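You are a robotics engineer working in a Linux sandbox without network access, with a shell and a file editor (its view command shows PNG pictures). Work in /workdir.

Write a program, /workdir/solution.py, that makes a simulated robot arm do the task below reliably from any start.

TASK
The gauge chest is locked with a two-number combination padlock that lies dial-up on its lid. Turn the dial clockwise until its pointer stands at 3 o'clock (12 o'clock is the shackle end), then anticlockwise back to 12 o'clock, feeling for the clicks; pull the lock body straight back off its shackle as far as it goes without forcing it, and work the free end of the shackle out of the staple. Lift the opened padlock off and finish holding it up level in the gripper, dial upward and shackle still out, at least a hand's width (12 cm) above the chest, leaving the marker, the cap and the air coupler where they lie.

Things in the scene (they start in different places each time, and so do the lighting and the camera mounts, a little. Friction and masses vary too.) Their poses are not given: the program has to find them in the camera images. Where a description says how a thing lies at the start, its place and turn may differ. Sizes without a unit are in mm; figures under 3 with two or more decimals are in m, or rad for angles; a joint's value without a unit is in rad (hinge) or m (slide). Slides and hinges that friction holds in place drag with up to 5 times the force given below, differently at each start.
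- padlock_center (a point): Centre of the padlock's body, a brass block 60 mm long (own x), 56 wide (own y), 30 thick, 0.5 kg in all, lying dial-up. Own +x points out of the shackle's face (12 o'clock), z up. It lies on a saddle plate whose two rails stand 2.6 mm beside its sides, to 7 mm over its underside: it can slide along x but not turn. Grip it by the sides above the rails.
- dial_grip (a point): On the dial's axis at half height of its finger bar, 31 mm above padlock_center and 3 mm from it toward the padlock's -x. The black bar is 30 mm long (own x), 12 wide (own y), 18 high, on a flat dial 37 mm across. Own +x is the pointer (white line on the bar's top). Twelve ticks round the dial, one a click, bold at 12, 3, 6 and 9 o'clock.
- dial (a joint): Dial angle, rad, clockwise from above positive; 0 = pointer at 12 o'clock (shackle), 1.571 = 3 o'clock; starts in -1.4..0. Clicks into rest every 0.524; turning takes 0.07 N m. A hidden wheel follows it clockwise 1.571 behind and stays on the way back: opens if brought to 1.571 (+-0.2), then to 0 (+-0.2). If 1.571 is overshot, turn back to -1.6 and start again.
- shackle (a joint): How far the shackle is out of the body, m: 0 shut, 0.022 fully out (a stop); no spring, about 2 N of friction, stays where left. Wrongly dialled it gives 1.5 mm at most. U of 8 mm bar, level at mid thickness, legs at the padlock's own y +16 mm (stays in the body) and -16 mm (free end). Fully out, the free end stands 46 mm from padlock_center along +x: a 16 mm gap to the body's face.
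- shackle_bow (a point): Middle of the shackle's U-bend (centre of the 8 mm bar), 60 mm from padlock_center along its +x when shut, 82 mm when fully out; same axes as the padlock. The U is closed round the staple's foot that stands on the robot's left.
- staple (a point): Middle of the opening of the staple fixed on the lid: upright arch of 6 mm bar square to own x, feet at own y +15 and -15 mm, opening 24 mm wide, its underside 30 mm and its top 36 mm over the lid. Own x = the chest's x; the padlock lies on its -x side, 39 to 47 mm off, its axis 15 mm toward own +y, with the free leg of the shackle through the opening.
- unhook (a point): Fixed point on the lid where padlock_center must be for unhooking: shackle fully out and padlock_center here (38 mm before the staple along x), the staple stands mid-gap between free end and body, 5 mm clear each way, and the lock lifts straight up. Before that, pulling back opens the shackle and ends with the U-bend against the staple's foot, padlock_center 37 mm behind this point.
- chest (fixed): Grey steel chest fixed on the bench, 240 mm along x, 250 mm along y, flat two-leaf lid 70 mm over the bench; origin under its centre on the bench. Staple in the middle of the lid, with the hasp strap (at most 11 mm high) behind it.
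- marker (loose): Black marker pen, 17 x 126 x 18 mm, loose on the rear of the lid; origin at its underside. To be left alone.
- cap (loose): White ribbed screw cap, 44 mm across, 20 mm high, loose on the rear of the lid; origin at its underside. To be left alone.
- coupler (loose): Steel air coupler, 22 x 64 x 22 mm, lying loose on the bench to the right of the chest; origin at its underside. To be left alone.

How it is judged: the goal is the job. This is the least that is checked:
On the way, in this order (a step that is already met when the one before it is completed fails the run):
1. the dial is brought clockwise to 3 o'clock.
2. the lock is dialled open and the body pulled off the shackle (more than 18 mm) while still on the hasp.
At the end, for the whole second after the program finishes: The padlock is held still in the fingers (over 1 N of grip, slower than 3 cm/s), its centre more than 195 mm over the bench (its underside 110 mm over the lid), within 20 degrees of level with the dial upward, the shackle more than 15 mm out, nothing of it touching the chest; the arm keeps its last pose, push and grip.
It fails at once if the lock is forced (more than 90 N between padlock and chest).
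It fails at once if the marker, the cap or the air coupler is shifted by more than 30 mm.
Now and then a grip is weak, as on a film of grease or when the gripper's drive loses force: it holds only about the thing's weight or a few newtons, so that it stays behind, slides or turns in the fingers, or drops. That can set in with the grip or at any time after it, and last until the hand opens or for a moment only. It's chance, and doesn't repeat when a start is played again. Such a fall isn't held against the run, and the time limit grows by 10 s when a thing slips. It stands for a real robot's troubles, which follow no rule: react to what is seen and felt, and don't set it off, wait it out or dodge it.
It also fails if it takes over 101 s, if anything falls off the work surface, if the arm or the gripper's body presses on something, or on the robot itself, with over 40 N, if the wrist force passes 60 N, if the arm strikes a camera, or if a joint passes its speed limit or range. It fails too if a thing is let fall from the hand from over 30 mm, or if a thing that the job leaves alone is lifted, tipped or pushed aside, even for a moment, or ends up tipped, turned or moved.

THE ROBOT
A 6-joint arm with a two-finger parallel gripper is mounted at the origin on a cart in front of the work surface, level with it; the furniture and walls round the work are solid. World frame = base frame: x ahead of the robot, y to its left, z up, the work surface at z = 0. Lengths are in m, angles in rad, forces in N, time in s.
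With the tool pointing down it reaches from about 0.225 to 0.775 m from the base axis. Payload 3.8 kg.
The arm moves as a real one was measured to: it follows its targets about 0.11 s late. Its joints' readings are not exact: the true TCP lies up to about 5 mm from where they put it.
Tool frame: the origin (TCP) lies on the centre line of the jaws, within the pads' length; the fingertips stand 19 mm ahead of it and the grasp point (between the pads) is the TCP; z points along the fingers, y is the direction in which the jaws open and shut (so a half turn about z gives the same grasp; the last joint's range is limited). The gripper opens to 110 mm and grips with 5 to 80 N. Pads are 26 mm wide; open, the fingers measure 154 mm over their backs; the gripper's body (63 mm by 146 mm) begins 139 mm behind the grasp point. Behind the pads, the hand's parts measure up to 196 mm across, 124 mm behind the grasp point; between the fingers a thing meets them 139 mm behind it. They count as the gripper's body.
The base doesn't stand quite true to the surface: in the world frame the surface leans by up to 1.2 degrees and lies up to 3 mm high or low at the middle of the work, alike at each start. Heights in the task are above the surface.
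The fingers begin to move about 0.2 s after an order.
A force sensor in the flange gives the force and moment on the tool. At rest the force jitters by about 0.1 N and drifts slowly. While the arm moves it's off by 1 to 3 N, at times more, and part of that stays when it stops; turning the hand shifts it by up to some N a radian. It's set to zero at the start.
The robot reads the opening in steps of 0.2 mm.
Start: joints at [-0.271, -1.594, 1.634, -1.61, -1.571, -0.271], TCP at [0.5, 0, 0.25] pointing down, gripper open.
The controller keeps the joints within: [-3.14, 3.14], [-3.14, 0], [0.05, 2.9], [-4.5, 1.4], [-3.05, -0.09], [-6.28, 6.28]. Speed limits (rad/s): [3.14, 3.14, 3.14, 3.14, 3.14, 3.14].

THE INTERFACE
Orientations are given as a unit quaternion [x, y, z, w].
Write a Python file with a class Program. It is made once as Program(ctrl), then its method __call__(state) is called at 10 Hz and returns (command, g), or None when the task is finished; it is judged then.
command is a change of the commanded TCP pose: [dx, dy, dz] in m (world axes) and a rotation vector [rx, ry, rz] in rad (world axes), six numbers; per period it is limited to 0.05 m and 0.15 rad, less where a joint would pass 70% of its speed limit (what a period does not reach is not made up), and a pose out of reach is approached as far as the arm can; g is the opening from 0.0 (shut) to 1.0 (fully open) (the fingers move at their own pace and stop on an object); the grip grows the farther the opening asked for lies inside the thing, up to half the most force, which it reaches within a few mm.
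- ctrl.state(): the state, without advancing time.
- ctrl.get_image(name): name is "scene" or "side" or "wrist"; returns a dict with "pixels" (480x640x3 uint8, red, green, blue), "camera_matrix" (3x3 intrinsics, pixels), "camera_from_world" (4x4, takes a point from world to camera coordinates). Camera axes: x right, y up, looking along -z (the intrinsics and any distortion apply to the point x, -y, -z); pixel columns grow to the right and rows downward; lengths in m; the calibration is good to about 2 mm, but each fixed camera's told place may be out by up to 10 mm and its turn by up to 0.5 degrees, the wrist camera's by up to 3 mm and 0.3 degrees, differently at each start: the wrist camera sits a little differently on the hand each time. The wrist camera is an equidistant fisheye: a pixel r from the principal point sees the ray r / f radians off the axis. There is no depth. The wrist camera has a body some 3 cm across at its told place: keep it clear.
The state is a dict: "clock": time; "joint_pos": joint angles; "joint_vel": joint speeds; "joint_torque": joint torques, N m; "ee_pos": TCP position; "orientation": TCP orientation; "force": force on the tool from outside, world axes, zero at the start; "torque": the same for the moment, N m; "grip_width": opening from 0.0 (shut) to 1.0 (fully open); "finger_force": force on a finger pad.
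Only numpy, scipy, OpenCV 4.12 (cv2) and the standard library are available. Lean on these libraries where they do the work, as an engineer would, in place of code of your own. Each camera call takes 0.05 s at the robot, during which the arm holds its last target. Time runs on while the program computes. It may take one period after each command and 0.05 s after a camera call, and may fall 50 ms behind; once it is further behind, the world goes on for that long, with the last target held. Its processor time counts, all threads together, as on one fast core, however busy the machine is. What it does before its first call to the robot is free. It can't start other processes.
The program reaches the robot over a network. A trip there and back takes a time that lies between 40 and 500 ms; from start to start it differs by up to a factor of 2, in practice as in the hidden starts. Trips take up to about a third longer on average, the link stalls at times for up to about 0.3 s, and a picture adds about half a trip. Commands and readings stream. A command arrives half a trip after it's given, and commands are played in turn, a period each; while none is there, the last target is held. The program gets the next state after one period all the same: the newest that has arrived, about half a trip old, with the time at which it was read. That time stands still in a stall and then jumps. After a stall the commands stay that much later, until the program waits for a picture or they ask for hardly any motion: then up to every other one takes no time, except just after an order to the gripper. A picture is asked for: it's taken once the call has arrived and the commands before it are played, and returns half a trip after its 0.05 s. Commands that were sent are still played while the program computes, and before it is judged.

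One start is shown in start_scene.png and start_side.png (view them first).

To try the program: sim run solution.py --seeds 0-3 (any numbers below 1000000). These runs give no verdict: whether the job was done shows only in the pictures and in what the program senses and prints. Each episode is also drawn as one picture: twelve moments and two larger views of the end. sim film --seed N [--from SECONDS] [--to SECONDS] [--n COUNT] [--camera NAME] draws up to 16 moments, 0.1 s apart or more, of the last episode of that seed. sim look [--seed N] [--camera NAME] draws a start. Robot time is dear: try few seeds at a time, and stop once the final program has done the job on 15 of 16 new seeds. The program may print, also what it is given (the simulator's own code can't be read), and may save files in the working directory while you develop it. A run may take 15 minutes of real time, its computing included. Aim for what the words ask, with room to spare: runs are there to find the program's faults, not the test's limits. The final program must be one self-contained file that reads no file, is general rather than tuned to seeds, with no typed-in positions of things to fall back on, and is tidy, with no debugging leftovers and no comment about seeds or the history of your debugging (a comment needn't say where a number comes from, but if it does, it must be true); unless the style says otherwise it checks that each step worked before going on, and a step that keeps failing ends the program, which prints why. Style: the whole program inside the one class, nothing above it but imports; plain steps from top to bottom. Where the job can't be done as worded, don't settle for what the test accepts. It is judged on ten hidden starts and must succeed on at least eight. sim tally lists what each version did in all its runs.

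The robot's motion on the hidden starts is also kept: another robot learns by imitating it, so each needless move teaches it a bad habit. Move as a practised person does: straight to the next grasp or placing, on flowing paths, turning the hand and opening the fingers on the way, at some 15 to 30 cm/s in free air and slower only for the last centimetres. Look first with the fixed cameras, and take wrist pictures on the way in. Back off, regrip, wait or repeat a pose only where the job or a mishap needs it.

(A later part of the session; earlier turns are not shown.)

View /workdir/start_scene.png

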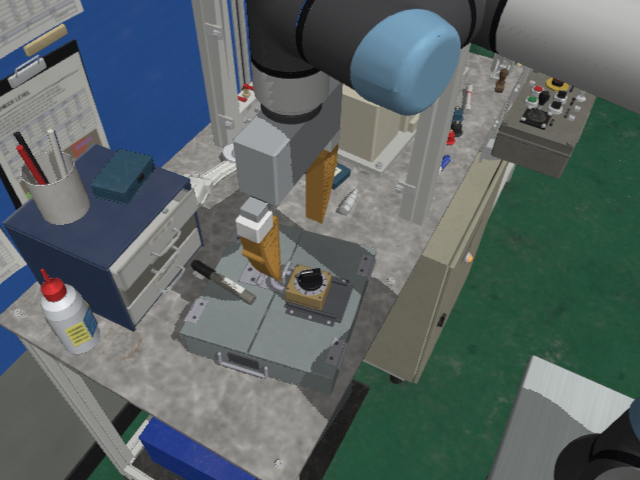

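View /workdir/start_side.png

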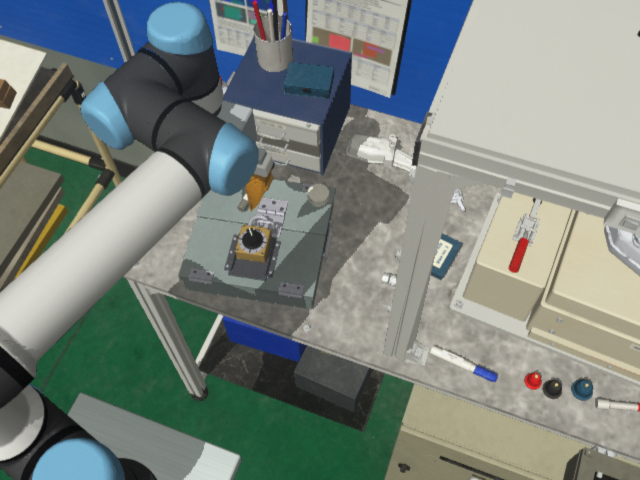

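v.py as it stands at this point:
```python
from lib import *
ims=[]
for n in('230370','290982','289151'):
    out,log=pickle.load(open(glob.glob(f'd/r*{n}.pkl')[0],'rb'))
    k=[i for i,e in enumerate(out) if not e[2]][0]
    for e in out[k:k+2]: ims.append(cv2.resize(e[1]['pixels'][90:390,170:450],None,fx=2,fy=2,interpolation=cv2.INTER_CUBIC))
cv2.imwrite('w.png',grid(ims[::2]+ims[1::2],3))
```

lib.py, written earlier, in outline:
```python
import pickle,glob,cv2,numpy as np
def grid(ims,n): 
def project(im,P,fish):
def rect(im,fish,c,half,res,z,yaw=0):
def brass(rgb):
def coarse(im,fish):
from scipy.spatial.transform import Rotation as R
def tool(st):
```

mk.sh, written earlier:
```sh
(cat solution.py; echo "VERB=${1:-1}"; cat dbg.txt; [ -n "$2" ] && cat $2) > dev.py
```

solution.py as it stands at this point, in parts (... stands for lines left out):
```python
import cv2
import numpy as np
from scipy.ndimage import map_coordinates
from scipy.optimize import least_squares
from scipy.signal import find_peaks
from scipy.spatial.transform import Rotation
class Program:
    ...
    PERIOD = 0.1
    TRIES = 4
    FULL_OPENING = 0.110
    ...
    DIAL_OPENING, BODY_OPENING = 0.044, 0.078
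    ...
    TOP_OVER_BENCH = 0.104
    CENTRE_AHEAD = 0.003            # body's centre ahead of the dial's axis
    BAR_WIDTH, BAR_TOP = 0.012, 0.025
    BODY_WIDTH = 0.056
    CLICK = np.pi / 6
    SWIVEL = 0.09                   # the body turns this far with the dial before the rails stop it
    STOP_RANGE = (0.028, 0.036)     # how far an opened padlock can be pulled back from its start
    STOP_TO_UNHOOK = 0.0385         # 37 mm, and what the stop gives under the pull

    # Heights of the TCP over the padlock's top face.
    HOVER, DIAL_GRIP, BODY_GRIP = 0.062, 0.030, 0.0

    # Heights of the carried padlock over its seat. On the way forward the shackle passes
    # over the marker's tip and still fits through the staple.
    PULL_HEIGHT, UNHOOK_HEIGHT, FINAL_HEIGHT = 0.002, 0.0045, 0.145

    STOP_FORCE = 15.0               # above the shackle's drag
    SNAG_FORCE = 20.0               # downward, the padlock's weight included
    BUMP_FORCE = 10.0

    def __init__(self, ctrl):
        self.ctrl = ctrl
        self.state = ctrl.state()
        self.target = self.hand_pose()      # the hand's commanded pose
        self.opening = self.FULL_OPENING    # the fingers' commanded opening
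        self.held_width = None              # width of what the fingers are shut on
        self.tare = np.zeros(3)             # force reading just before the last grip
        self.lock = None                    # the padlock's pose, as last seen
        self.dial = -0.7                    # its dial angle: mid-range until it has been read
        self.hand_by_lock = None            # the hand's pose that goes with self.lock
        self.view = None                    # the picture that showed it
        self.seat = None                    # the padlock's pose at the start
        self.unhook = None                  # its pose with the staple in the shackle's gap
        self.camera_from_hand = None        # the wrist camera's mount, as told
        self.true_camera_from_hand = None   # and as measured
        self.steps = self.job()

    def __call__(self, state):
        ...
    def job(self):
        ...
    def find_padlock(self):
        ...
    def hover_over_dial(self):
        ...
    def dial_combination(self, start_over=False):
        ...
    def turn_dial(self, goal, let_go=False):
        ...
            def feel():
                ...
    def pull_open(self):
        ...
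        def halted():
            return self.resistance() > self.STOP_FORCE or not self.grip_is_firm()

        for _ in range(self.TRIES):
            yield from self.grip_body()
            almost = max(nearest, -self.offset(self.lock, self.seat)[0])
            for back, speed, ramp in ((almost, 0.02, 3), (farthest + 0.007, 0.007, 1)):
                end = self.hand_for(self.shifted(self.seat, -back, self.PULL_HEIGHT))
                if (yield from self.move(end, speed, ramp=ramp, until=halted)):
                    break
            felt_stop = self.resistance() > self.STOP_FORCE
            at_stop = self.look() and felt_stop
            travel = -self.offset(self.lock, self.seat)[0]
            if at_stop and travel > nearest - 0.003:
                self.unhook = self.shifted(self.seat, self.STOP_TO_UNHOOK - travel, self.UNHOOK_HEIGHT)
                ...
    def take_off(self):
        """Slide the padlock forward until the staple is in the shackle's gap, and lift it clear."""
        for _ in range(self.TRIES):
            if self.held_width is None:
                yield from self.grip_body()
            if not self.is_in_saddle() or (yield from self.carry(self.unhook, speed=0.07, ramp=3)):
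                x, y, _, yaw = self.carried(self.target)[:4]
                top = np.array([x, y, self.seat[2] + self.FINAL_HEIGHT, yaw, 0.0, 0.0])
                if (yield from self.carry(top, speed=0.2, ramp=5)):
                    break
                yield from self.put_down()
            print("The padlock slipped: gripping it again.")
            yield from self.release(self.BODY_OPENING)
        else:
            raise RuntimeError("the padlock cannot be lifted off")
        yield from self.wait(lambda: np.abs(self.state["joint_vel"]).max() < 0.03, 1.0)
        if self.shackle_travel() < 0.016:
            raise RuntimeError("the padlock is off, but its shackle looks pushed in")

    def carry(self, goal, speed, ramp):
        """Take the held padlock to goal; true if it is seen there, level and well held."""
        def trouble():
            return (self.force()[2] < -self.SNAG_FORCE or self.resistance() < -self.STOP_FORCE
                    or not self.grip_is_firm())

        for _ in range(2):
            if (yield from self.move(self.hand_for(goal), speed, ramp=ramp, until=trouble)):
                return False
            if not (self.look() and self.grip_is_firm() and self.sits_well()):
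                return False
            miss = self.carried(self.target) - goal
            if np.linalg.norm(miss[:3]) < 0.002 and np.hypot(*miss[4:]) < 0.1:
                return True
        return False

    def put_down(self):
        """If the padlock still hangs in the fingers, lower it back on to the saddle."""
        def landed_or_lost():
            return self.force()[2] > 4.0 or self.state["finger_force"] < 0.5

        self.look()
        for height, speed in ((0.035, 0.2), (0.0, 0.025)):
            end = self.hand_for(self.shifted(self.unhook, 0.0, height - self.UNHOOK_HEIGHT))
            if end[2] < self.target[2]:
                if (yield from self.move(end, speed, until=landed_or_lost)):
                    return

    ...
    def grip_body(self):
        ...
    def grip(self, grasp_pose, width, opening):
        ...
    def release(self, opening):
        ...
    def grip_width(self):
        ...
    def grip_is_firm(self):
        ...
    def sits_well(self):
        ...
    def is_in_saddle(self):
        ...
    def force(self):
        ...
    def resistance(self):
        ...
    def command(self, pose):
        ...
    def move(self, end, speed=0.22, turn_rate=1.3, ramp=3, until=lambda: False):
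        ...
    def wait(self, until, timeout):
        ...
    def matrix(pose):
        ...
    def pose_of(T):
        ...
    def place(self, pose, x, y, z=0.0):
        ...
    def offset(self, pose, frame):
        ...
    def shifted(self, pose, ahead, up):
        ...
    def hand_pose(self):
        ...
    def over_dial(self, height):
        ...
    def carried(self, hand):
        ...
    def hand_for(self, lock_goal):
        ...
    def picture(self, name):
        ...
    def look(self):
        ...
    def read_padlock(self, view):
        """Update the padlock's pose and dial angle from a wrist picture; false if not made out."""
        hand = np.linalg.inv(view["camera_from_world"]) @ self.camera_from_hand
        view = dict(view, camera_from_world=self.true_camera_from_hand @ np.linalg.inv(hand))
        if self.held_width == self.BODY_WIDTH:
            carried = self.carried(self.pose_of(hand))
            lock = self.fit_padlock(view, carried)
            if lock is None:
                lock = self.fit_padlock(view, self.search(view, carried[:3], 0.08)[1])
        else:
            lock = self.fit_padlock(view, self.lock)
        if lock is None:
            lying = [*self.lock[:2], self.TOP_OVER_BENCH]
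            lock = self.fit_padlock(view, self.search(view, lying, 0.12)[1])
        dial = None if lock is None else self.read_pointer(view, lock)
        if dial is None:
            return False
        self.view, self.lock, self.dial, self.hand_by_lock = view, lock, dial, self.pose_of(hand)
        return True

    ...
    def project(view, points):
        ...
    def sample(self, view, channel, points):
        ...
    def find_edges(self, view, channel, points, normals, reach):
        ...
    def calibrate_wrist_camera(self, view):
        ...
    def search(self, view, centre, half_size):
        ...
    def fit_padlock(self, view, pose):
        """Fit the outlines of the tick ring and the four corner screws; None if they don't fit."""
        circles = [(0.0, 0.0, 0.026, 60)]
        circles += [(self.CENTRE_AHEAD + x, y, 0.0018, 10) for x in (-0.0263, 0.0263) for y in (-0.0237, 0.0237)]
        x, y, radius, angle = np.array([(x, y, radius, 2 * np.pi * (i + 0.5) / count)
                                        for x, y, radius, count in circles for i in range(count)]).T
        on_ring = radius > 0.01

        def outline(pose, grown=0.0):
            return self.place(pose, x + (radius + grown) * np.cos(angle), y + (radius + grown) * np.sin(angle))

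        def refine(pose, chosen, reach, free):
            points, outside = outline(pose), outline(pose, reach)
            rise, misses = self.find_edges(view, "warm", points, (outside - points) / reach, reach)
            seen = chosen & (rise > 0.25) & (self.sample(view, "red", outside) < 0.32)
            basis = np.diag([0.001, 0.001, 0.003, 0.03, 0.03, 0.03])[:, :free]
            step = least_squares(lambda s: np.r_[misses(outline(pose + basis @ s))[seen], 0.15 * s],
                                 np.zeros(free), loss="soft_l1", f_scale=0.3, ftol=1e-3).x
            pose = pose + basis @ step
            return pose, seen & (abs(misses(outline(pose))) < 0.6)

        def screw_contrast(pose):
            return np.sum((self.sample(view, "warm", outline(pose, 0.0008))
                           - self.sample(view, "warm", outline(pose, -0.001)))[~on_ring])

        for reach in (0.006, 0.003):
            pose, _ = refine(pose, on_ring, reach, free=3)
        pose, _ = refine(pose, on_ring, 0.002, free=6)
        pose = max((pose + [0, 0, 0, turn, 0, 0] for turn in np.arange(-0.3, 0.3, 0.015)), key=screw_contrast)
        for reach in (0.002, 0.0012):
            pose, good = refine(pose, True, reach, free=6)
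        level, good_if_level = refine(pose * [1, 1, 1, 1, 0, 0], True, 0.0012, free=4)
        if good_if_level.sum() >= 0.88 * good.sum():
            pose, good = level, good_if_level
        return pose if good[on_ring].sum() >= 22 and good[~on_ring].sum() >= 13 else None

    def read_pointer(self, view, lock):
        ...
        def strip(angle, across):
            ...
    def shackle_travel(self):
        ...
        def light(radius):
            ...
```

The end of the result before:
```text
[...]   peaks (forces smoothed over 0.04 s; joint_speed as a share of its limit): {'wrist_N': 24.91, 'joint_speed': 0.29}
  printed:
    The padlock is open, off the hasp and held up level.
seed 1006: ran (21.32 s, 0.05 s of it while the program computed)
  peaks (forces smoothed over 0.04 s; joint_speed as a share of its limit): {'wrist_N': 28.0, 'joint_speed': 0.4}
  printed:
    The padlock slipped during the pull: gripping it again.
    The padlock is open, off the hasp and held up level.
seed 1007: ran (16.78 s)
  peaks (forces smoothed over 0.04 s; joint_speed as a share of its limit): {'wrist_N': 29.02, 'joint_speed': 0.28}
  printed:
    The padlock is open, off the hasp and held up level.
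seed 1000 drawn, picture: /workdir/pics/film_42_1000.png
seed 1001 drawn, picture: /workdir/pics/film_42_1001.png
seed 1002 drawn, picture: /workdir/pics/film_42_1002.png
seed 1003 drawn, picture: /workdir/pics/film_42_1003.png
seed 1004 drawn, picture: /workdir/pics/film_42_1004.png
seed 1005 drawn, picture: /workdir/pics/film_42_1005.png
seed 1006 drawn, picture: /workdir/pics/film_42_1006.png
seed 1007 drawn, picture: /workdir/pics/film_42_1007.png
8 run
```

```bash
cd /workdir; sim run solution.py --seeds 1008-1015 | grep -v drawn; cat > v.py <<'E'
import cv2,glob,numpy as np
ims=[]
for s in range(1000,1016):
    im=cv2.imread(glob.glob(f'pics/film_*_{s}.png')[0]); w=im[675:,:600][60:330,170:430]; t=im[675:,600:][110:330,160:380]
    ims.append(np.hstack([w,cv2.resize(t,(220,270))]))
cv2.imwrite('w.png',np.vstack([np.hstack(ims[i:i+4]) for i in range(0,16,4)]))
E
python3 v.py; sim tally
```

View /workdir/w.png

```text
seed 1008: ran (23.57 s, 0.07 s of it while the program computed)
  peaks (forces smoothed over 0.04 s; joint_speed as a share of its limit): {'wrist_N': 26.42, 'joint_speed': 0.46}
  printed:
    The padlock slipped during the pull: gripping it again.
    The padlock is open, off the hasp and held up level.
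seed 1009: ran (20.87 s)
  peaks (forces smoothed over 0.04 s; joint_speed as a share of its limit): {'wrist_N': 27.71, 'joint_speed': 0.47}
  printed:
    The padlock slipped during the pull: gripping it again.
    The padlock is open, off the hasp and held up level.
seed 1010: ran (20.78 s)
  peaks (forces smoothed over 0.04 s; joint_speed as a share of its limit): {'wrist_N': 25.54, 'joint_speed': 0.28}
  printed:
    The padlock slipped during the pull: gripping it again.
    The padlock slipped during the pull: gripping it again.
    The padlock is open, off the hasp and held up level.
seed 1011: ran (16.38 s)
  peaks (forces smoothed over 0.04 s; joint_speed as a share of its limit): {'wrist_N': 26.77, 'joint_speed': 0.45}
  printed:
    The padlock is open, off the hasp and held up level.
seed 1012: ran (15.78 s)
  peaks (forces smoothed over 0.04 s; joint_speed as a share of its limit): {'wrist_N': 27.25, 'joint_speed': 0.43}
  printed:
    The padlock is open, off the hasp and held up level.
seed 1013: ran (17.33 s, 0.07 s of it while the program computed)
  peaks (forces smoothed over 0.04 s; joint_speed as a share of its limit): {'wrist_N': 27.1, 'joint_speed': 0.38}
  printed:
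    The padlock is open, off the hasp and held up level.
seed 1014: ran (16.13 s)
  peaks (forces smoothed over 0.04 s; joint_speed as a share of its limit): {'wrist_N': 28.35, 'joint_speed': 0.29}
  printed:
    The padlock is open, off the hasp and held up level.
seed 1015: ran (16.6 s)
  peaks (forces smoothed over 0.04 s; joint_speed as a share of its limit): {'wrist_N': 29.08, 'joint_speed': 0.3}
  printed:
    The padlock is open, off the hasp and held up level.
8 run
versions 1-2: 10 runs
version 3, probe.py: 2 runs, on seeds 1-2; peak wrist force 28 N, highest fall 0 mm, largest shift of a thing to be left alone 4 mm
version 4, dev.py: 4 runs, on seeds 0,3,12-13; peak wrist force 31 N, highest fall 0 mm, largest shift of a thing to be left alone 0 mm
version 5, dev.py: 8 runs, on seeds 17-24; peak wrist force 35 N, highest fall 0 mm, largest shift of a thing to be left alone 3 mm
version 6, injA.py: 2 runs, on seeds 30-31; peak wrist force 34 N, highest fall 90 mm, largest shift of a thing to be left alone 1 mm
version 7, injB.py: 2 runs, on seeds 32-33; peak wrist force 26 N, highest fall 37 mm, largest shift of a thing to be left alone 0 mm
version 8, injC.py: 1 runs, on seeds 34; peak wrist force 26 N, highest fall 0 mm, largest shift of a thing to be left alone 0 mm
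version 9, injD1.py: 1 runs, on seeds 41; peak wrist force 28 N, highest fall 70 mm, largest shift of a thing to be left alone 0 mm
version 10, injD2.py: 1 runs, on seeds 42; peak wrist force 27 N, highest fall 61 mm, largest shift of a thing to be left alone 0 mm
version 11, injD0.py: 1 runs, on seeds 40; peak wrist force 25 N, highest fall 63 mm, largest shift of a thing to be left alone 0 mm
version 12, injD3.py: 1 runs, on seeds 43; peak wrist force 26 N, highest fall 61 mm, largest shift of a thing to be left alone 0 mm
version 13, injE.py: 1 runs, on seeds 44; peak wrist force 35 N, highest fall 0 mm, largest shift of a thing to be left alone 0 mm
version 14, solution.py as it stands: 16 runs, on seeds 1000-1015; peak wrist force 30 N, highest fall 0 mm, largest shift of a thing to be left alone 0 mm
```

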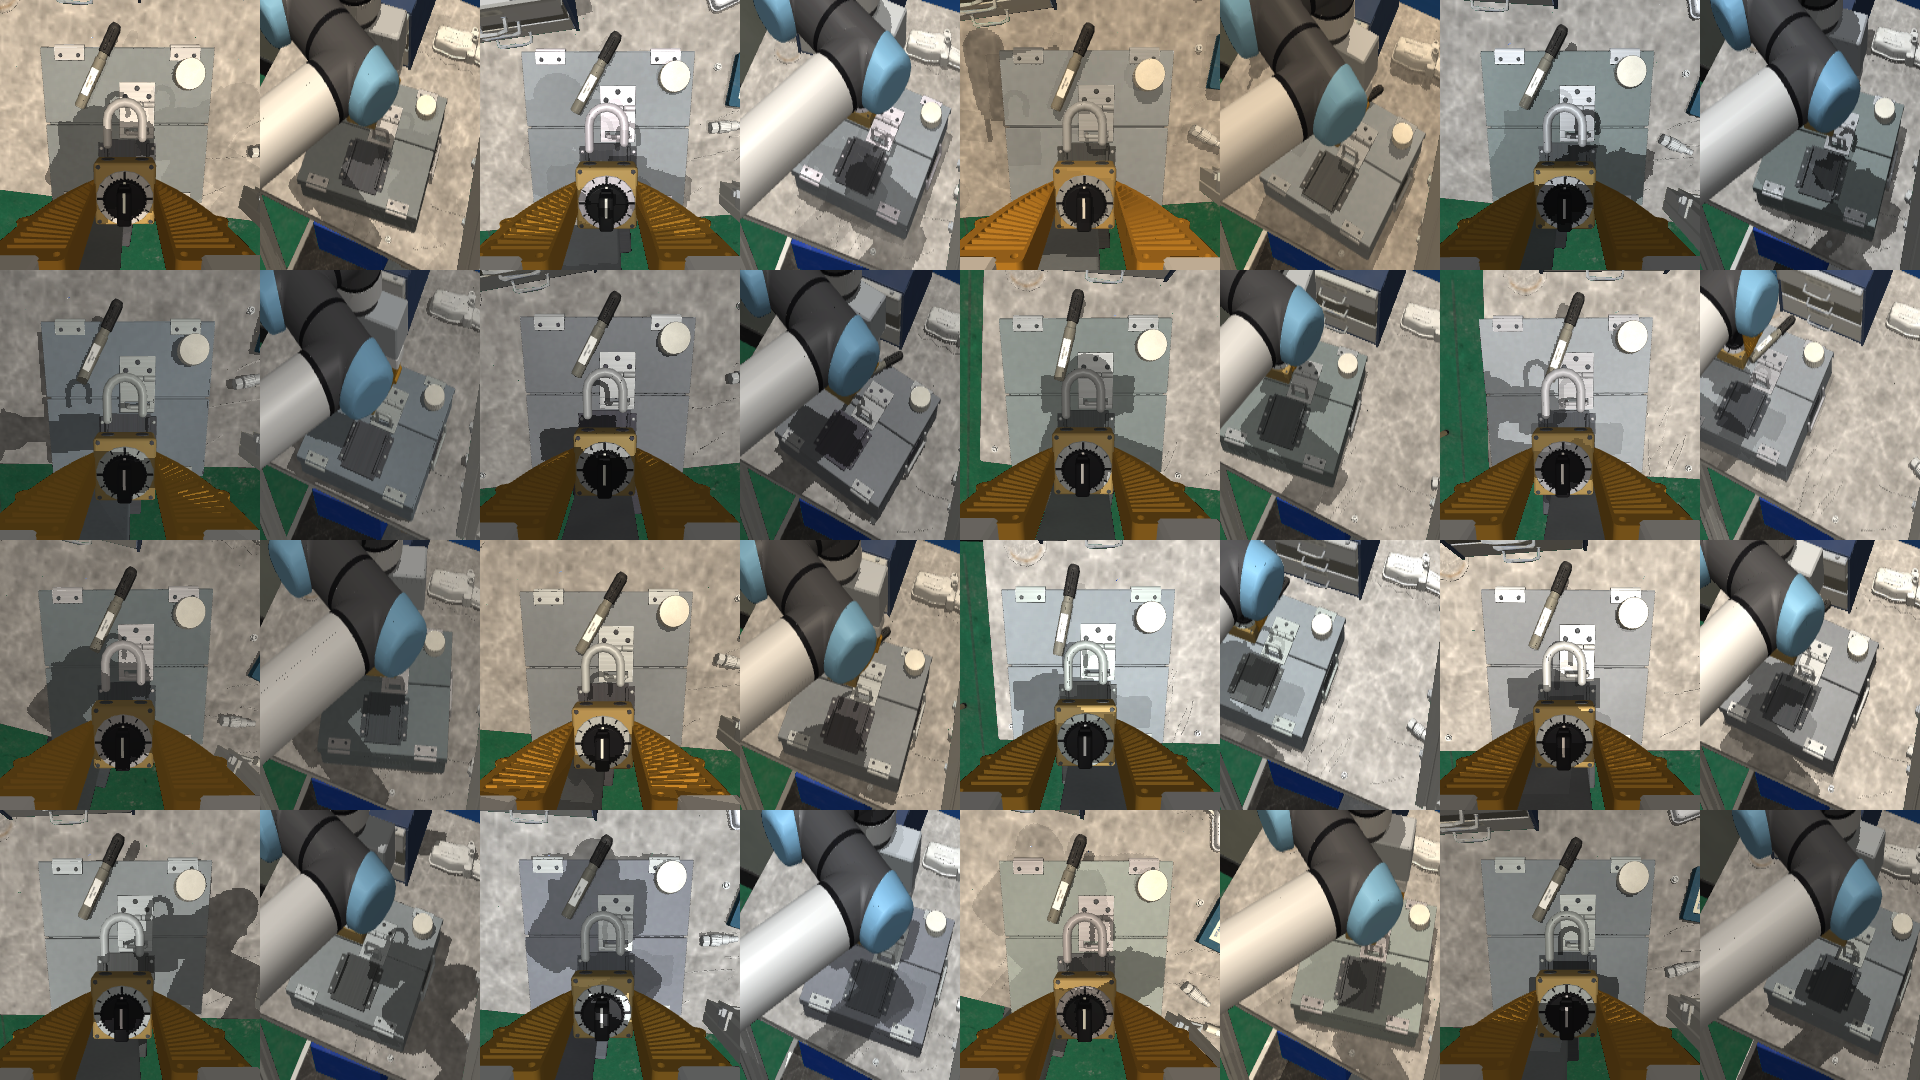

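```bash
cd /workdir; cat > v.py <<'E'
from lib import *
import sys
ims=[]
for n in sys.argv[1:]:
    out,log=pickle.load(open(glob.glob(f'd/r*{n}.pkl')[0],'rb')); seat=out[-1][0]['seat']; ax=np.array([np.cos(seat[3]),np.sin(seat[3])]); ay=np.array([-ax[1],ax[0]])
    for e in [out[0]]+out[-4:]:
        pre,raw=e[:2]; im=dict(raw); im['camera_from_world']=pre['true_camera_from_hand']@np.linalg.inv(pre['camera_from_hand'])@raw['camera_from_world']
        r=rect(im,True,seat[:2]+ax*.11+ay*.01,.048,.00025,seat[2]-.022,seat[3]); r[::40,::3]=[255,0,0]; r[::3,::40]=[255,0,0]; ims.append(r)
cv2.imwrite('w.png',grid(ims,5))
E
python3 v.py 983370 990293 872257
```

View /workdir/w.png

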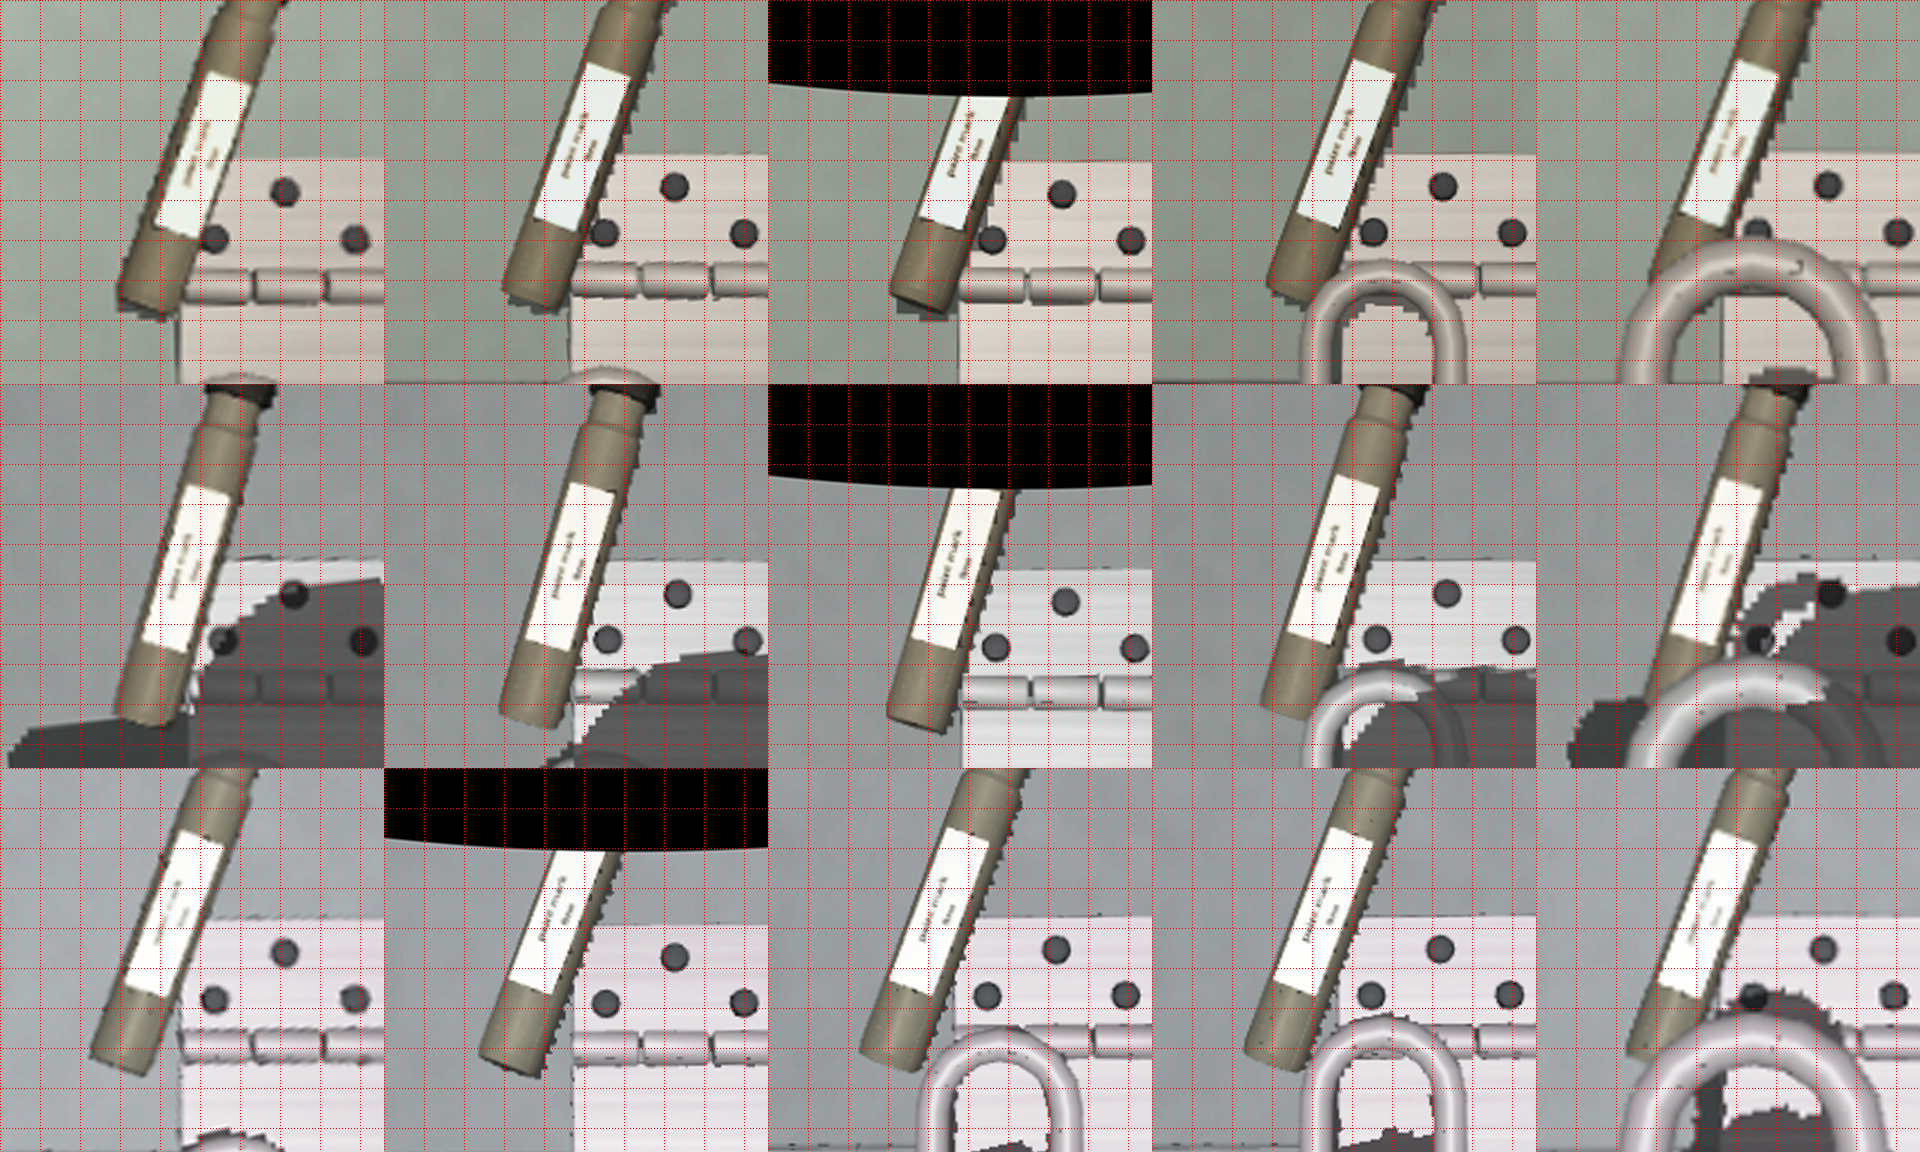

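```bash
cd /workdir; python3 - <<'E'
s=open('solution.py').read()
def rep(a,b):
    global s
    assert a in s,a
    s=s.replace(a,b)
rep("    STOP_TO_UNHOOK = 0.0385         # 37 mm, and what the stop gives under the pull\n","    STOP_TO_UNHOOK = 0.037\n")
rep("""    # Heights of the carried padlock over its seat. On the way forward the shackle passes
    # over the marker's tip and still fits through the staple.
    PULL_HEIGHT, UNHOOK_HEIGHT, FINAL_HEIGHT = 0.002, 0.0045, 0.145
""","""    # Heights of the carried padlock over its seat. It goes forward a little raised and nose up,
    # so that the shackle's bow passes over the marker while its leg still fits under the staple.
    PULL_HEIGHT, UNHOOK_HEIGHT, FINAL_HEIGHT = 0.002, 0.0045, 0.145
    NOSE_UP = 0.06
""")
rep("self.STOP_TO_UNHOOK - travel, self.UNHOOK_HEIGHT)","self.STOP_TO_UNHOOK - travel, 0.0)")
rep("# its pose with the staple in the shackle's gap","# its pose on the saddle with the staple in the shackle's gap")
rep("""and lift it clear.\"\"\"
""","""and lift it clear.\"\"\"
        unhooked = self.unhook + [0, 0, self.UNHOOK_HEIGHT, 0, -self.NOSE_UP, 0]
""")
rep("self.carry(self.unhook,","self.carry(unhooked,")
rep("height - self.UNHOOK_HEIGHT","height")
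rep("true if it is seen there, level and well held","true if it is seen there and well held")
rep("            lock = self.fit_padlock(view, self.lock)\n","            lock = self.fit_padlock(view, np.r_[self.lock[:4], 0, 0])\n")
rep('''        """Fit the outlines of the tick ring and the four corner screws; None if they don't fit."""
''','''        """Fit the outlines of the tick ring and the four corner screws; None if they don't fit.

        The tilt of the first guess is kept unless another fits clearly better.
        """
        guessed_tilt = pose[4:]
''')
rep("""        level, good_if_level = refine(pose * [1, 1, 1, 1, 0, 0], True, 0.0012, free=4)
        if good_if_level.sum() >= 0.88 * good.sum():
            pose, good = level, good_if_level
""","""        as_guessed, good_as_guessed = refine(np.r_[pose[:4], guessed_tilt], True, 0.0012, free=4)
        if good_as_guessed.sum() >= 0.88 * good.sum():
            pose, good = as_guessed, good_as_guessed
""")
open('solution.py','w').write(s)
E
sh mk.sh 1; sim run dev.py --seeds 1,17,18,1008,1009,1010 | grep -v -e drawn -e search -e clicks; sim tally | tail -1
cat > v2.py <<'E'
from lib import *
import sys
np.set_printoptions(suppress=True,precision=1,linewidth=190)
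ims=[]
for f in sorted(glob.glob('d/r*.pkl'))[-6:]:
    out,log=pickle.load(open(f,'rb'))
    i=[k for k,e in enumerate(log) if e[0]=='carry']; f0=[e for e in log if e[0]=='grip'][-8][1]['force']
    F=np.array([log[k][1]['force']-f0 for k in i]); print(f[-10:],'Fz',F[:20,2],'\n      |Fxy|',np.hypot(*F[:20,:2].T))
    pre,raw,ok,l,d=out[-2]; seat=pre['seat']; u=pre['unhook']
    im=dict(raw); im['camera_from_world']=pre['true_camera_from_hand']@np.linalg.inv(pre['camera_from_hand'])@raw['camera_from_world']
    c=u[:2]+.042*np.array([np.cos(l[3]),np.sin(l[3])])
    r=rect(im,True,c,.06,.00025,seat[2]-.001,l[3]); r[240]=[255,0,0]; r[208,::3]=255; r[272,::3]=255; ims.append(r)
cv2.imwrite('w.png',grid(ims,3))
E
python3 v2.py
```

View /workdir/w.png

```text
seed 1: ran (16.3 s)
  peaks (forces smoothed over 0.04 s; joint_speed as a share of its limit): {'wrist_N': 28.65, 'joint_speed': 0.44}
  printed:
      t 0.7 True [513.4 -97.4 104.3 142.6   0.    0. ] dial -0.515 inhand [  13.4  -97.4 -145.9]
      t 1.7 True [514.8 -96.8 105.  142.    0.    0. ] dial -0.517 inhand [ -1.8  -7.  -67.5]
      t 8.5 True [-0.1 -0.2  0.6 93.2  0.   0. ] dial 0.007 inhand [ -0.1  -0.2 -29.5]
      t 12.3 True [-30.8   0.6   2.9   2.2  -5.    1.4] dial 0.002 inhand [-2.4 -0.   0.6]
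      t 13.3 True [  2.6   0.2   3.7   0.  -54.1   0.9] dial -0.001 inhand [-2.5 -0.1  0.5]
      t 14.8 True [  5.9   0.  139.7  -0.2  -1.2   0.6] dial -0.000 inhand [-2.5 -0.1  0.4]
    The padlock is open, off the hasp and held up level.
    r1799218232887.pkl shackle 0.021 tcp z 0.249 ff 40
seed 17: ran (18.53 s)
  peaks (forces smoothed over 0.04 s; joint_speed as a share of its limit): {'wrist_N': 15.17, 'joint_speed': 0.43}
  printed:
      t 0.7 True [493.8 -85.3 105.    0.4   0.    0. ] dial -1.051 inhand [  -6.2  -85.3 -145.1]
      t 2.1 True [495.6 -85.  104.8   1.8   0.    0. ] dial -1.049 inhand [ -2.5  -3.5 -66.3]
      t 6.9 True [   0.2    0.5    0.9 -102.1    0.     0. ] dial 1.554 inhand [  0.3  -0.3 -29.4]
      t 9.9 True [ 0.  -0.4  0.7 58.4  0.   0. ] dial -0.013 inhand [ -0.   -0.4 -29.3]
      t 14.4 True [-30.4   0.3   1.   16.9  -4.5   0.4] dial -0.003 inhand [ 3.1 -0.  -1.7]
      t 15.6 True [  3.9   0.1   4.5  -4.6 -54.2   0.5] dial -0.008 inhand [ 3.9 -0.1 -0.9]
      t 17.0 True [  7.1  -0.1 139.1  -6.4  -1.8   0.2] dial -0.008 inhand [ 3.8 -0.1 -1. ]
    The padlock is open, off the hasp and held up level.
    r1799218255190.pkl shackle 0.021 tcp z 0.25 ff 40
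seed 18: ran (21.52 s)
  peaks (forces smoothed over 0.04 s; joint_speed as a share of its limit): {'wrist_N': 25.71, 'joint_speed': 0.38}
  printed:
      t 0.6 True [ 495.9   -5.8  104.9 -113.     0.     0. ] dial -1.047 inhand [  -4.1   -5.8 -145.2]
      t 1.8 True [ 496.1   -5.8  104.6 -108.5    0.     0. ] dial -1.047 inhand [ -0.2  -0.3 -66.9]
      t 9.5 True [ 0.  -0.1  0.8 94.3  0.   0. ] dial 0.003 inhand [  0.   -0.1 -29.2]
      t 14.7 True [-36.1  -0.    0.9   6.3  -2.5   0.2] dial -0.003 inhand [ 2.3 -0.1 -1.5]
      t 15.6 True [-35.4  -0.    1.4   5.2   0.    0. ] dial 0.000 inhand [ 3.6 -0.1 -1.1]
    The padlock slipped during the pull: gripping it again.
      t 17.6 True [-36.   -0.1   3.5   1.7  -5.2   0.5] dial -0.001 inhand [-2.2 -0.1  0.8]
      t 18.6 True [ -2.9   0.    3.4   0.2 -54.2   0.2] dial -0.007 inhand [-2.8 -0.1  0.3]
      t 20.0 True [  0.3   0.  139.8  -0.1  -1.4   0.1] dial -0.008 inhand [-2.8 -0.1  0.2]
    The padlock is open, off the hasp and held up level.
    r1799218276380.pkl shackle 0.021 tcp z 0.249 ff 40
seed 1008: ran (17.54 s)
  peaks (forces smoothed over 0.04 s; joint_speed as a share of its limit): {'wrist_N': 27.33, 'joint_speed': 0.46}
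  printed:
      t 0.7 True [ 514.1 -123.2  104.5  262.7    0.     0. ] dial -0.526 inhand [  14.1 -123.2 -145.6]
      t 1.8 True [ 515.9 -122.7  105.5  262.9    0.     0. ] dial -0.514 inhand [ -3.   -7.2 -66.3]
      t 8.8 True [  0.   -0.3   0.5 104.2   0.    0. ] dial 0.005 inhand [ -0.   -0.3 -29.5]
      t 13.5 True [-36.3   0.6   2.7   3.3  -5.2   1.1] dial 0.008 inhand [-2.5 -0.1  0.5]
      t 14.5 True [ -2.7   0.2   3.8  -0.5 -54.4   0.9] dial 0.004 inhand [-2.6 -0.1  0.4]
      t 16.0 True [  0.6  -0.  140.   -0.8  -1.6   0.5] dial 0.003 inhand [-2.6 -0.1  0.5]
    The padlock is open, off the hasp and held up level.
    r1799218226886.pkl shackle 0.022 tcp z 0.249 ff 40
seed 1009: ran (17.42 s)
  peaks (forces smoothed over 0.04 s; joint_speed as a share of its limit): {'wrist_N': 24.32, 'joint_speed': 0.47}
  printed:
      t 0.5 True [ 481.5 -102.5  105.2   78.9    0.     0. ] dial -1.040 inhand [ -18.6 -102.5 -144.9]
      t 1.7 True [ 483.5 -102.6  105.3   79.     0.     0. ] dial -1.056 inhand [ -4.   -3.6 -65.9]
      t 6.3 True [   0.     0.1   -0.1 -110.2    0.     0. ] dial 1.534 inhand [  0.3  -0.2 -30.3]
      t 9.2 True [ 0.2 -0.4  0.8 85.5  0.   0. ] dial -0.005 inhand [  0.1  -0.4 -29.2]
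      t 13.5 True [-34.8   0.2   2.6  -0.   -3.8   0.8] dial 0.002 inhand [-2.5 -0.1  0.5]
      t 14.4 True [ -1.2   0.2   3.9   0.3 -54.    0.8] dial 0.002 inhand [-2.5 -0.1  0.5]
      t 15.9 True [  2.    0.1 139.7   0.8  -1.2   0.5] dial 0.003 inhand [-2.5 -0.1  0.4]
    The padlock is open, off the hasp and held up level.
    r1799218275996.pkl shackle 0.021 tcp z 0.249 ff 40
seed 1010: ran (15.59 s)
  peaks (forces smoothed over 0.04 s; joint_speed as a share of its limit): {'wrist_N': 23.23, 'joint_speed': 0.28}
  printed:
      t 0.5 True [490.7  43.1 103.7  10.1   0.    0. ] dial -0.010 inhand [  -9.3   43.1 -146.3]
      t 1.3 True [489.8  43.2 103.3   9.2   0.    0. ] dial -0.001 inhand [ -1.5   3.9 -69.8]
      t 4.7 True [  -0.1   -0.4    0.5 -109.1    0.     0. ] dial 1.535 inhand [  0.1  -0.2 -29.5]
      t 7.6 True [-0.2 -0.5  1.  83.9  0.   0. ] dial -0.003 inhand [ -0.2  -0.5 -29. ]
      t 11.8 True [-35.5   0.    3.1   1.5  -4.3   0.4] dial -0.004 inhand [-2.7 -0.1  0.6]
      t 12.7 True [ -1.9   0.    3.9   0.4 -54.2   0.2] dial -0.004 inhand [-2.7 -0.1  0.5]
      t 14.1 True [  1.4  -0.  140.   -0.5  -1.4   0.1] dial -0.004 inhand [-2.6 -0.1  0.7]
    The padlock is open, off the hasp and held up level.
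    r1799218283815.pkl shackle 0.022 tcp z 0.247 ff 40
6 run
The program as it stands hasn't run.
226886.pkl Fz [ -9.3 -10.7  -9.8  -7.3  -6.5  -6.1  -6.2  -6.7  -5.8  -5.5  -6.2  -7.   -6.7  -6.8  -6.4  -6.   -6.2  -7.6  -6.2  -6. ] 
      |Fxy| [17.4 26.6 23.9 12.6  0.7  0.5  0.3  0.7  0.8  0.4  0.2  0.3  0.6  0.8  0.7  0.1  1.2  0.4  0.4  1.2]
232887.pkl Fz [-10.6 -11.9 -11.3  -8.2  -6.7  -6.3  -6.9  -6.3  -6.7  -6.8  -7.4  -8.   -8.6  -9.   -8.4  -8.1  -7.6  -6.3  -6.6  -5. ] 
      |Fxy| [17.4 26.2 24.  11.2  1.9  2.1  0.7  0.7  1.   1.2  1.1  1.3  1.2  1.3  0.9  1.3  0.6  1.   0.9  0.5]
255190.pkl Fz [-4.3 -2.9 -2.   4.3  7.4 -4.6 -5.1 -5.5 -5.1 -6.1 -6.6 -7.3 -6.4 -7.6 -8.  -6.9 -5.4 -6.6 -5.2] 
      |Fxy| [15.2 15.7 13.8  4.2  7.7  0.9  0.6  0.1  0.5  0.3  0.3  0.2  0.7  0.5  0.4  0.3  1.3  0.7  0.5]
275996.pkl Fz [-10.  -11.   -9.5  -7.2  -6.9  -7.1  -6.8  -6.4  -7.5  -6.6  -7.4  -8.   -8.   -5.9  -9.4  -8.1  -6.9  -9.   -7.4  -5.7] 
      |Fxy| [16.1 22.4 15.5  1.1  0.7  0.6  0.7  0.2  0.7  0.3  0.1  0.2  0.1  0.4  0.7  0.2  0.9  1.6  1.6  1. ]
276380.pkl Fz [-6.8 -8.2 -7.5 -5.4 -4.7 -4.6 -4.1 -4.  -4.5 -4.7 -5.2 -6.4 -5.7 -6.  -5.5 -6.8 -4.9 -5.  -4.6 -3.7] 
      |Fxy| [16.4 24.2 20.   7.8  0.7  0.4  0.8  1.2  0.3  0.4  1.   0.5  0.8  0.8  0.6  1.5  0.4  0.5  1.   0.6]
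283815.pkl Fz [-7.5 -8.4 -6.8 -5.  -4.3 -4.6 -4.9 -4.3 -4.2 -4.5 -5.  -5.3 -5.5 -5.3 -5.1 -4.5 -4.5 -4.7 -3.9 -4.6] 
      |Fxy| [15.2 21.4 14.6  1.5  1.2  1.4  0.6  1.1  1.2  1.3  1.   1.3  1.6  0.8  0.7  1.1  0.1  1.   1.   0.6]
```

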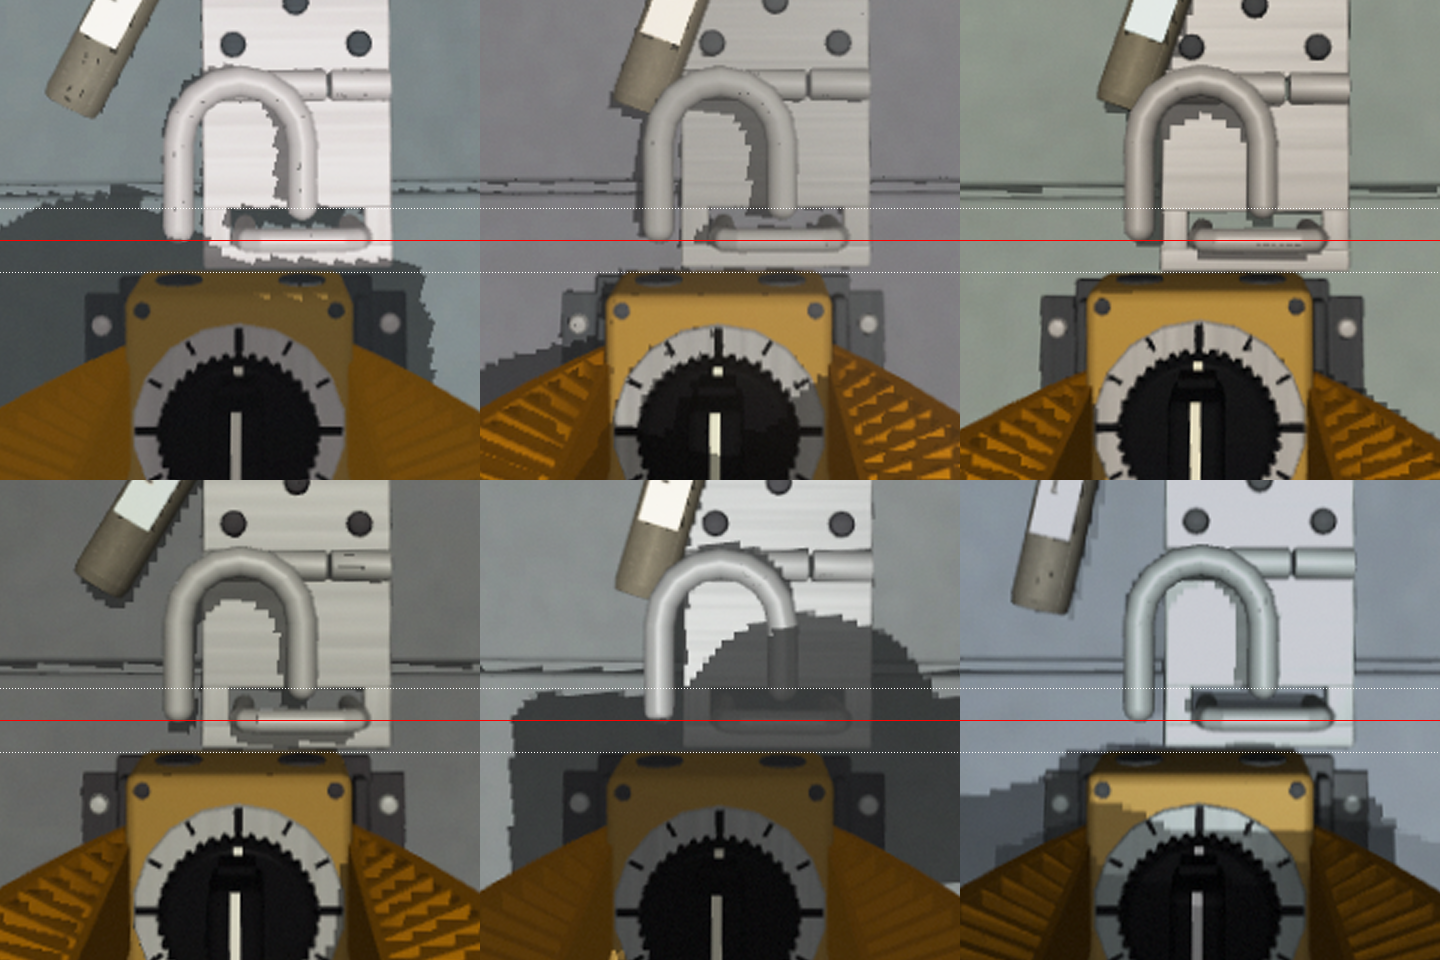

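```bash
cd /workdir; sim tally | tail -2; sim run solution.py --seeds 2000-2015 | grep -v -e drawn -e printed | paste -sd' ' | sed 's/seed 2/\nseed 2/g; s/peaks ([^)]*)://g'; sim tally | tail -1; sed -i 's/range(1000,1016)/range(2000,2016)/' v.py; cat > v3.py <<'E'
import cv2,glob,numpy as np
ims=[]
for s in range(2000,2016):
    im=cv2.imread(glob.glob(f'pics/film_*_{s}.png')[0]); w=im[675:,:600][60:330,170:430]; t=im[675:,600:][110:330,160:380]
    ims.append(np.hstack([w,cv2.resize(t,(220,270))]))
cv2.imwrite('w.png',np.vstack([np.hstack(ims[i:i+4]) for i in range(0,16,4)]))
E
python3 v3.py
```

View /workdir/w.png

```text
version 15, dev.py: 6 runs, on seeds 1,17-18,1008-1010; peak wrist force 29 N, highest fall 0 mm, largest shift of a thing to be left alone 0 mm
The program as it stands hasn't run.

seed 2000: ran (16.12 s, 0.06 s of it while the program computed)    {'wrist_N': 29.95, 'joint_speed': 0.38}     The padlock is open, off the hasp and held up level. 
seed 2001: ran (17.84 s, 0.05 s of it while the program computed)    {'wrist_N': 35.47, 'joint_speed': 0.43}     The padlock is open, off the hasp and held up level. 
seed 2002: ran (17.47 s)    {'wrist_N': 28.02, 'joint_speed': 0.38}     The padlock is open, off the hasp and held up level. 
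seed 2003: ran (16.27 s)    {'wrist_N': 26.39, 'joint_speed': 0.28}     The padlock is open, off the hasp and held up level. 
seed 2004: ran (17.32 s)    {'wrist_N': 27.53, 'joint_speed': 0.4}     The padlock is open, off the hasp and held up level. 
seed 2005: ran (22.17 s, 0.08 s of it while the program computed)    {'wrist_N': 18.22, 'joint_speed': 0.37}     The padlock slipped during the pull: gripping it again.     The padlock is open, off the hasp and held up level. 
seed 2006: ran (16.12 s)    {'wrist_N': 25.8, 'joint_speed': 0.29}     The padlock is open, off the hasp and held up level. 
seed 2007: ran (16.39 s)    {'wrist_N': 18.32, 'joint_speed': 0.36}     The padlock is open, off the hasp and held up level. 
seed 2008: ran (16.92 s)    {'wrist_N': 33.82, 'joint_speed': 0.31}     The padlock is open, off the hasp and held up level. 
seed 2009: ran (16.84 s, 0.05 s of it while the program computed)    {'wrist_N': 24.68, 'joint_speed': 0.34}     The padlock is open, off the hasp and held up level. 
seed 2010: ran (18.29 s)    {'wrist_N': 25.57, 'joint_speed': 0.36}     The padlock is open, off the hasp and held up level. 
seed 2011: ran (17.36 s)    {'wrist_N': 25.29, 'joint_speed': 0.42}     The padlock is open, off the hasp and held up level. 
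seed 2012: ran (16.38 s)    {'wrist_N': 23.55, 'joint_speed': 0.29}     The padlock is open, off the hasp and held up level. 
seed 2013: ran (17.9 s)    {'wrist_N': 23.74, 'joint_speed': 0.46}     The padlock is open, off the hasp and held up level. 
seed 2014: ran (16.47 s, 0.06 s of it while the program computed)    {'wrist_N': 28.62, 'joint_speed': 0.28}     The padlock is open, off the hasp and held up level. 
seed 2015: ran (16.22 s, 0.05 s of it while the program computed)    {'wrist_N': 28.37, 'joint_speed': 0.36}     The padlock is open, off the hasp and held up level. 16 run
version 16, solution.py as it stands: 16 runs, on seeds 2000-2015; peak wrist force 36 N, highest fall 0 mm, largest shift of a thing to be left alone 0 mm
```

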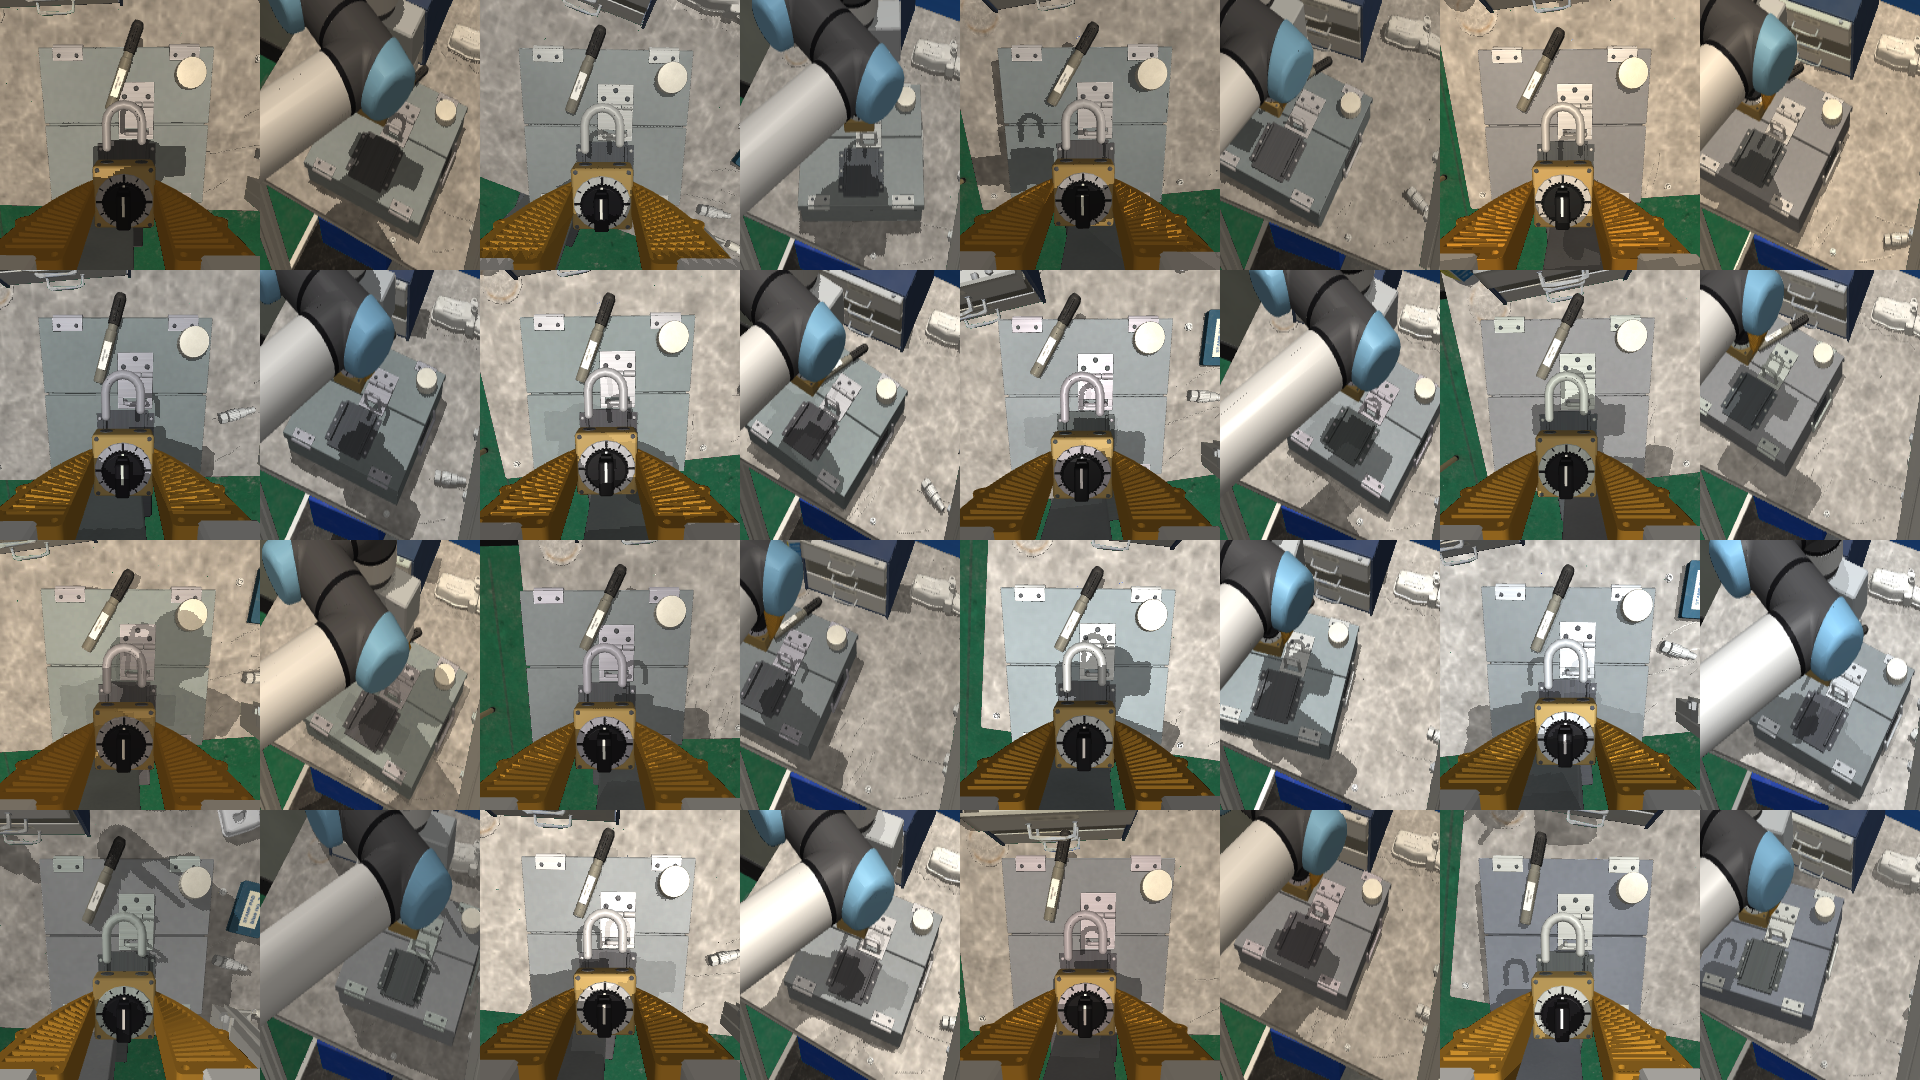

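```bash
cd /workdir; rm -rf d L __pycache__ inj* o?.txt i.txt j.txt dbg.txt mk.sh dev.py probe.py lib.py vis.py v.py v2.py v3.py pl.py w.png s.png t.png; ls; sim tally | tail -1
```

```text
pics
solution.py
start_scene.png
start_side.png
version 16, solution.py as it stands: 16 runs, on seeds 2000-2015; peak wrist force 36 N, highest fall 0 mm, largest shift of a thing to be left alone 0 mm
```

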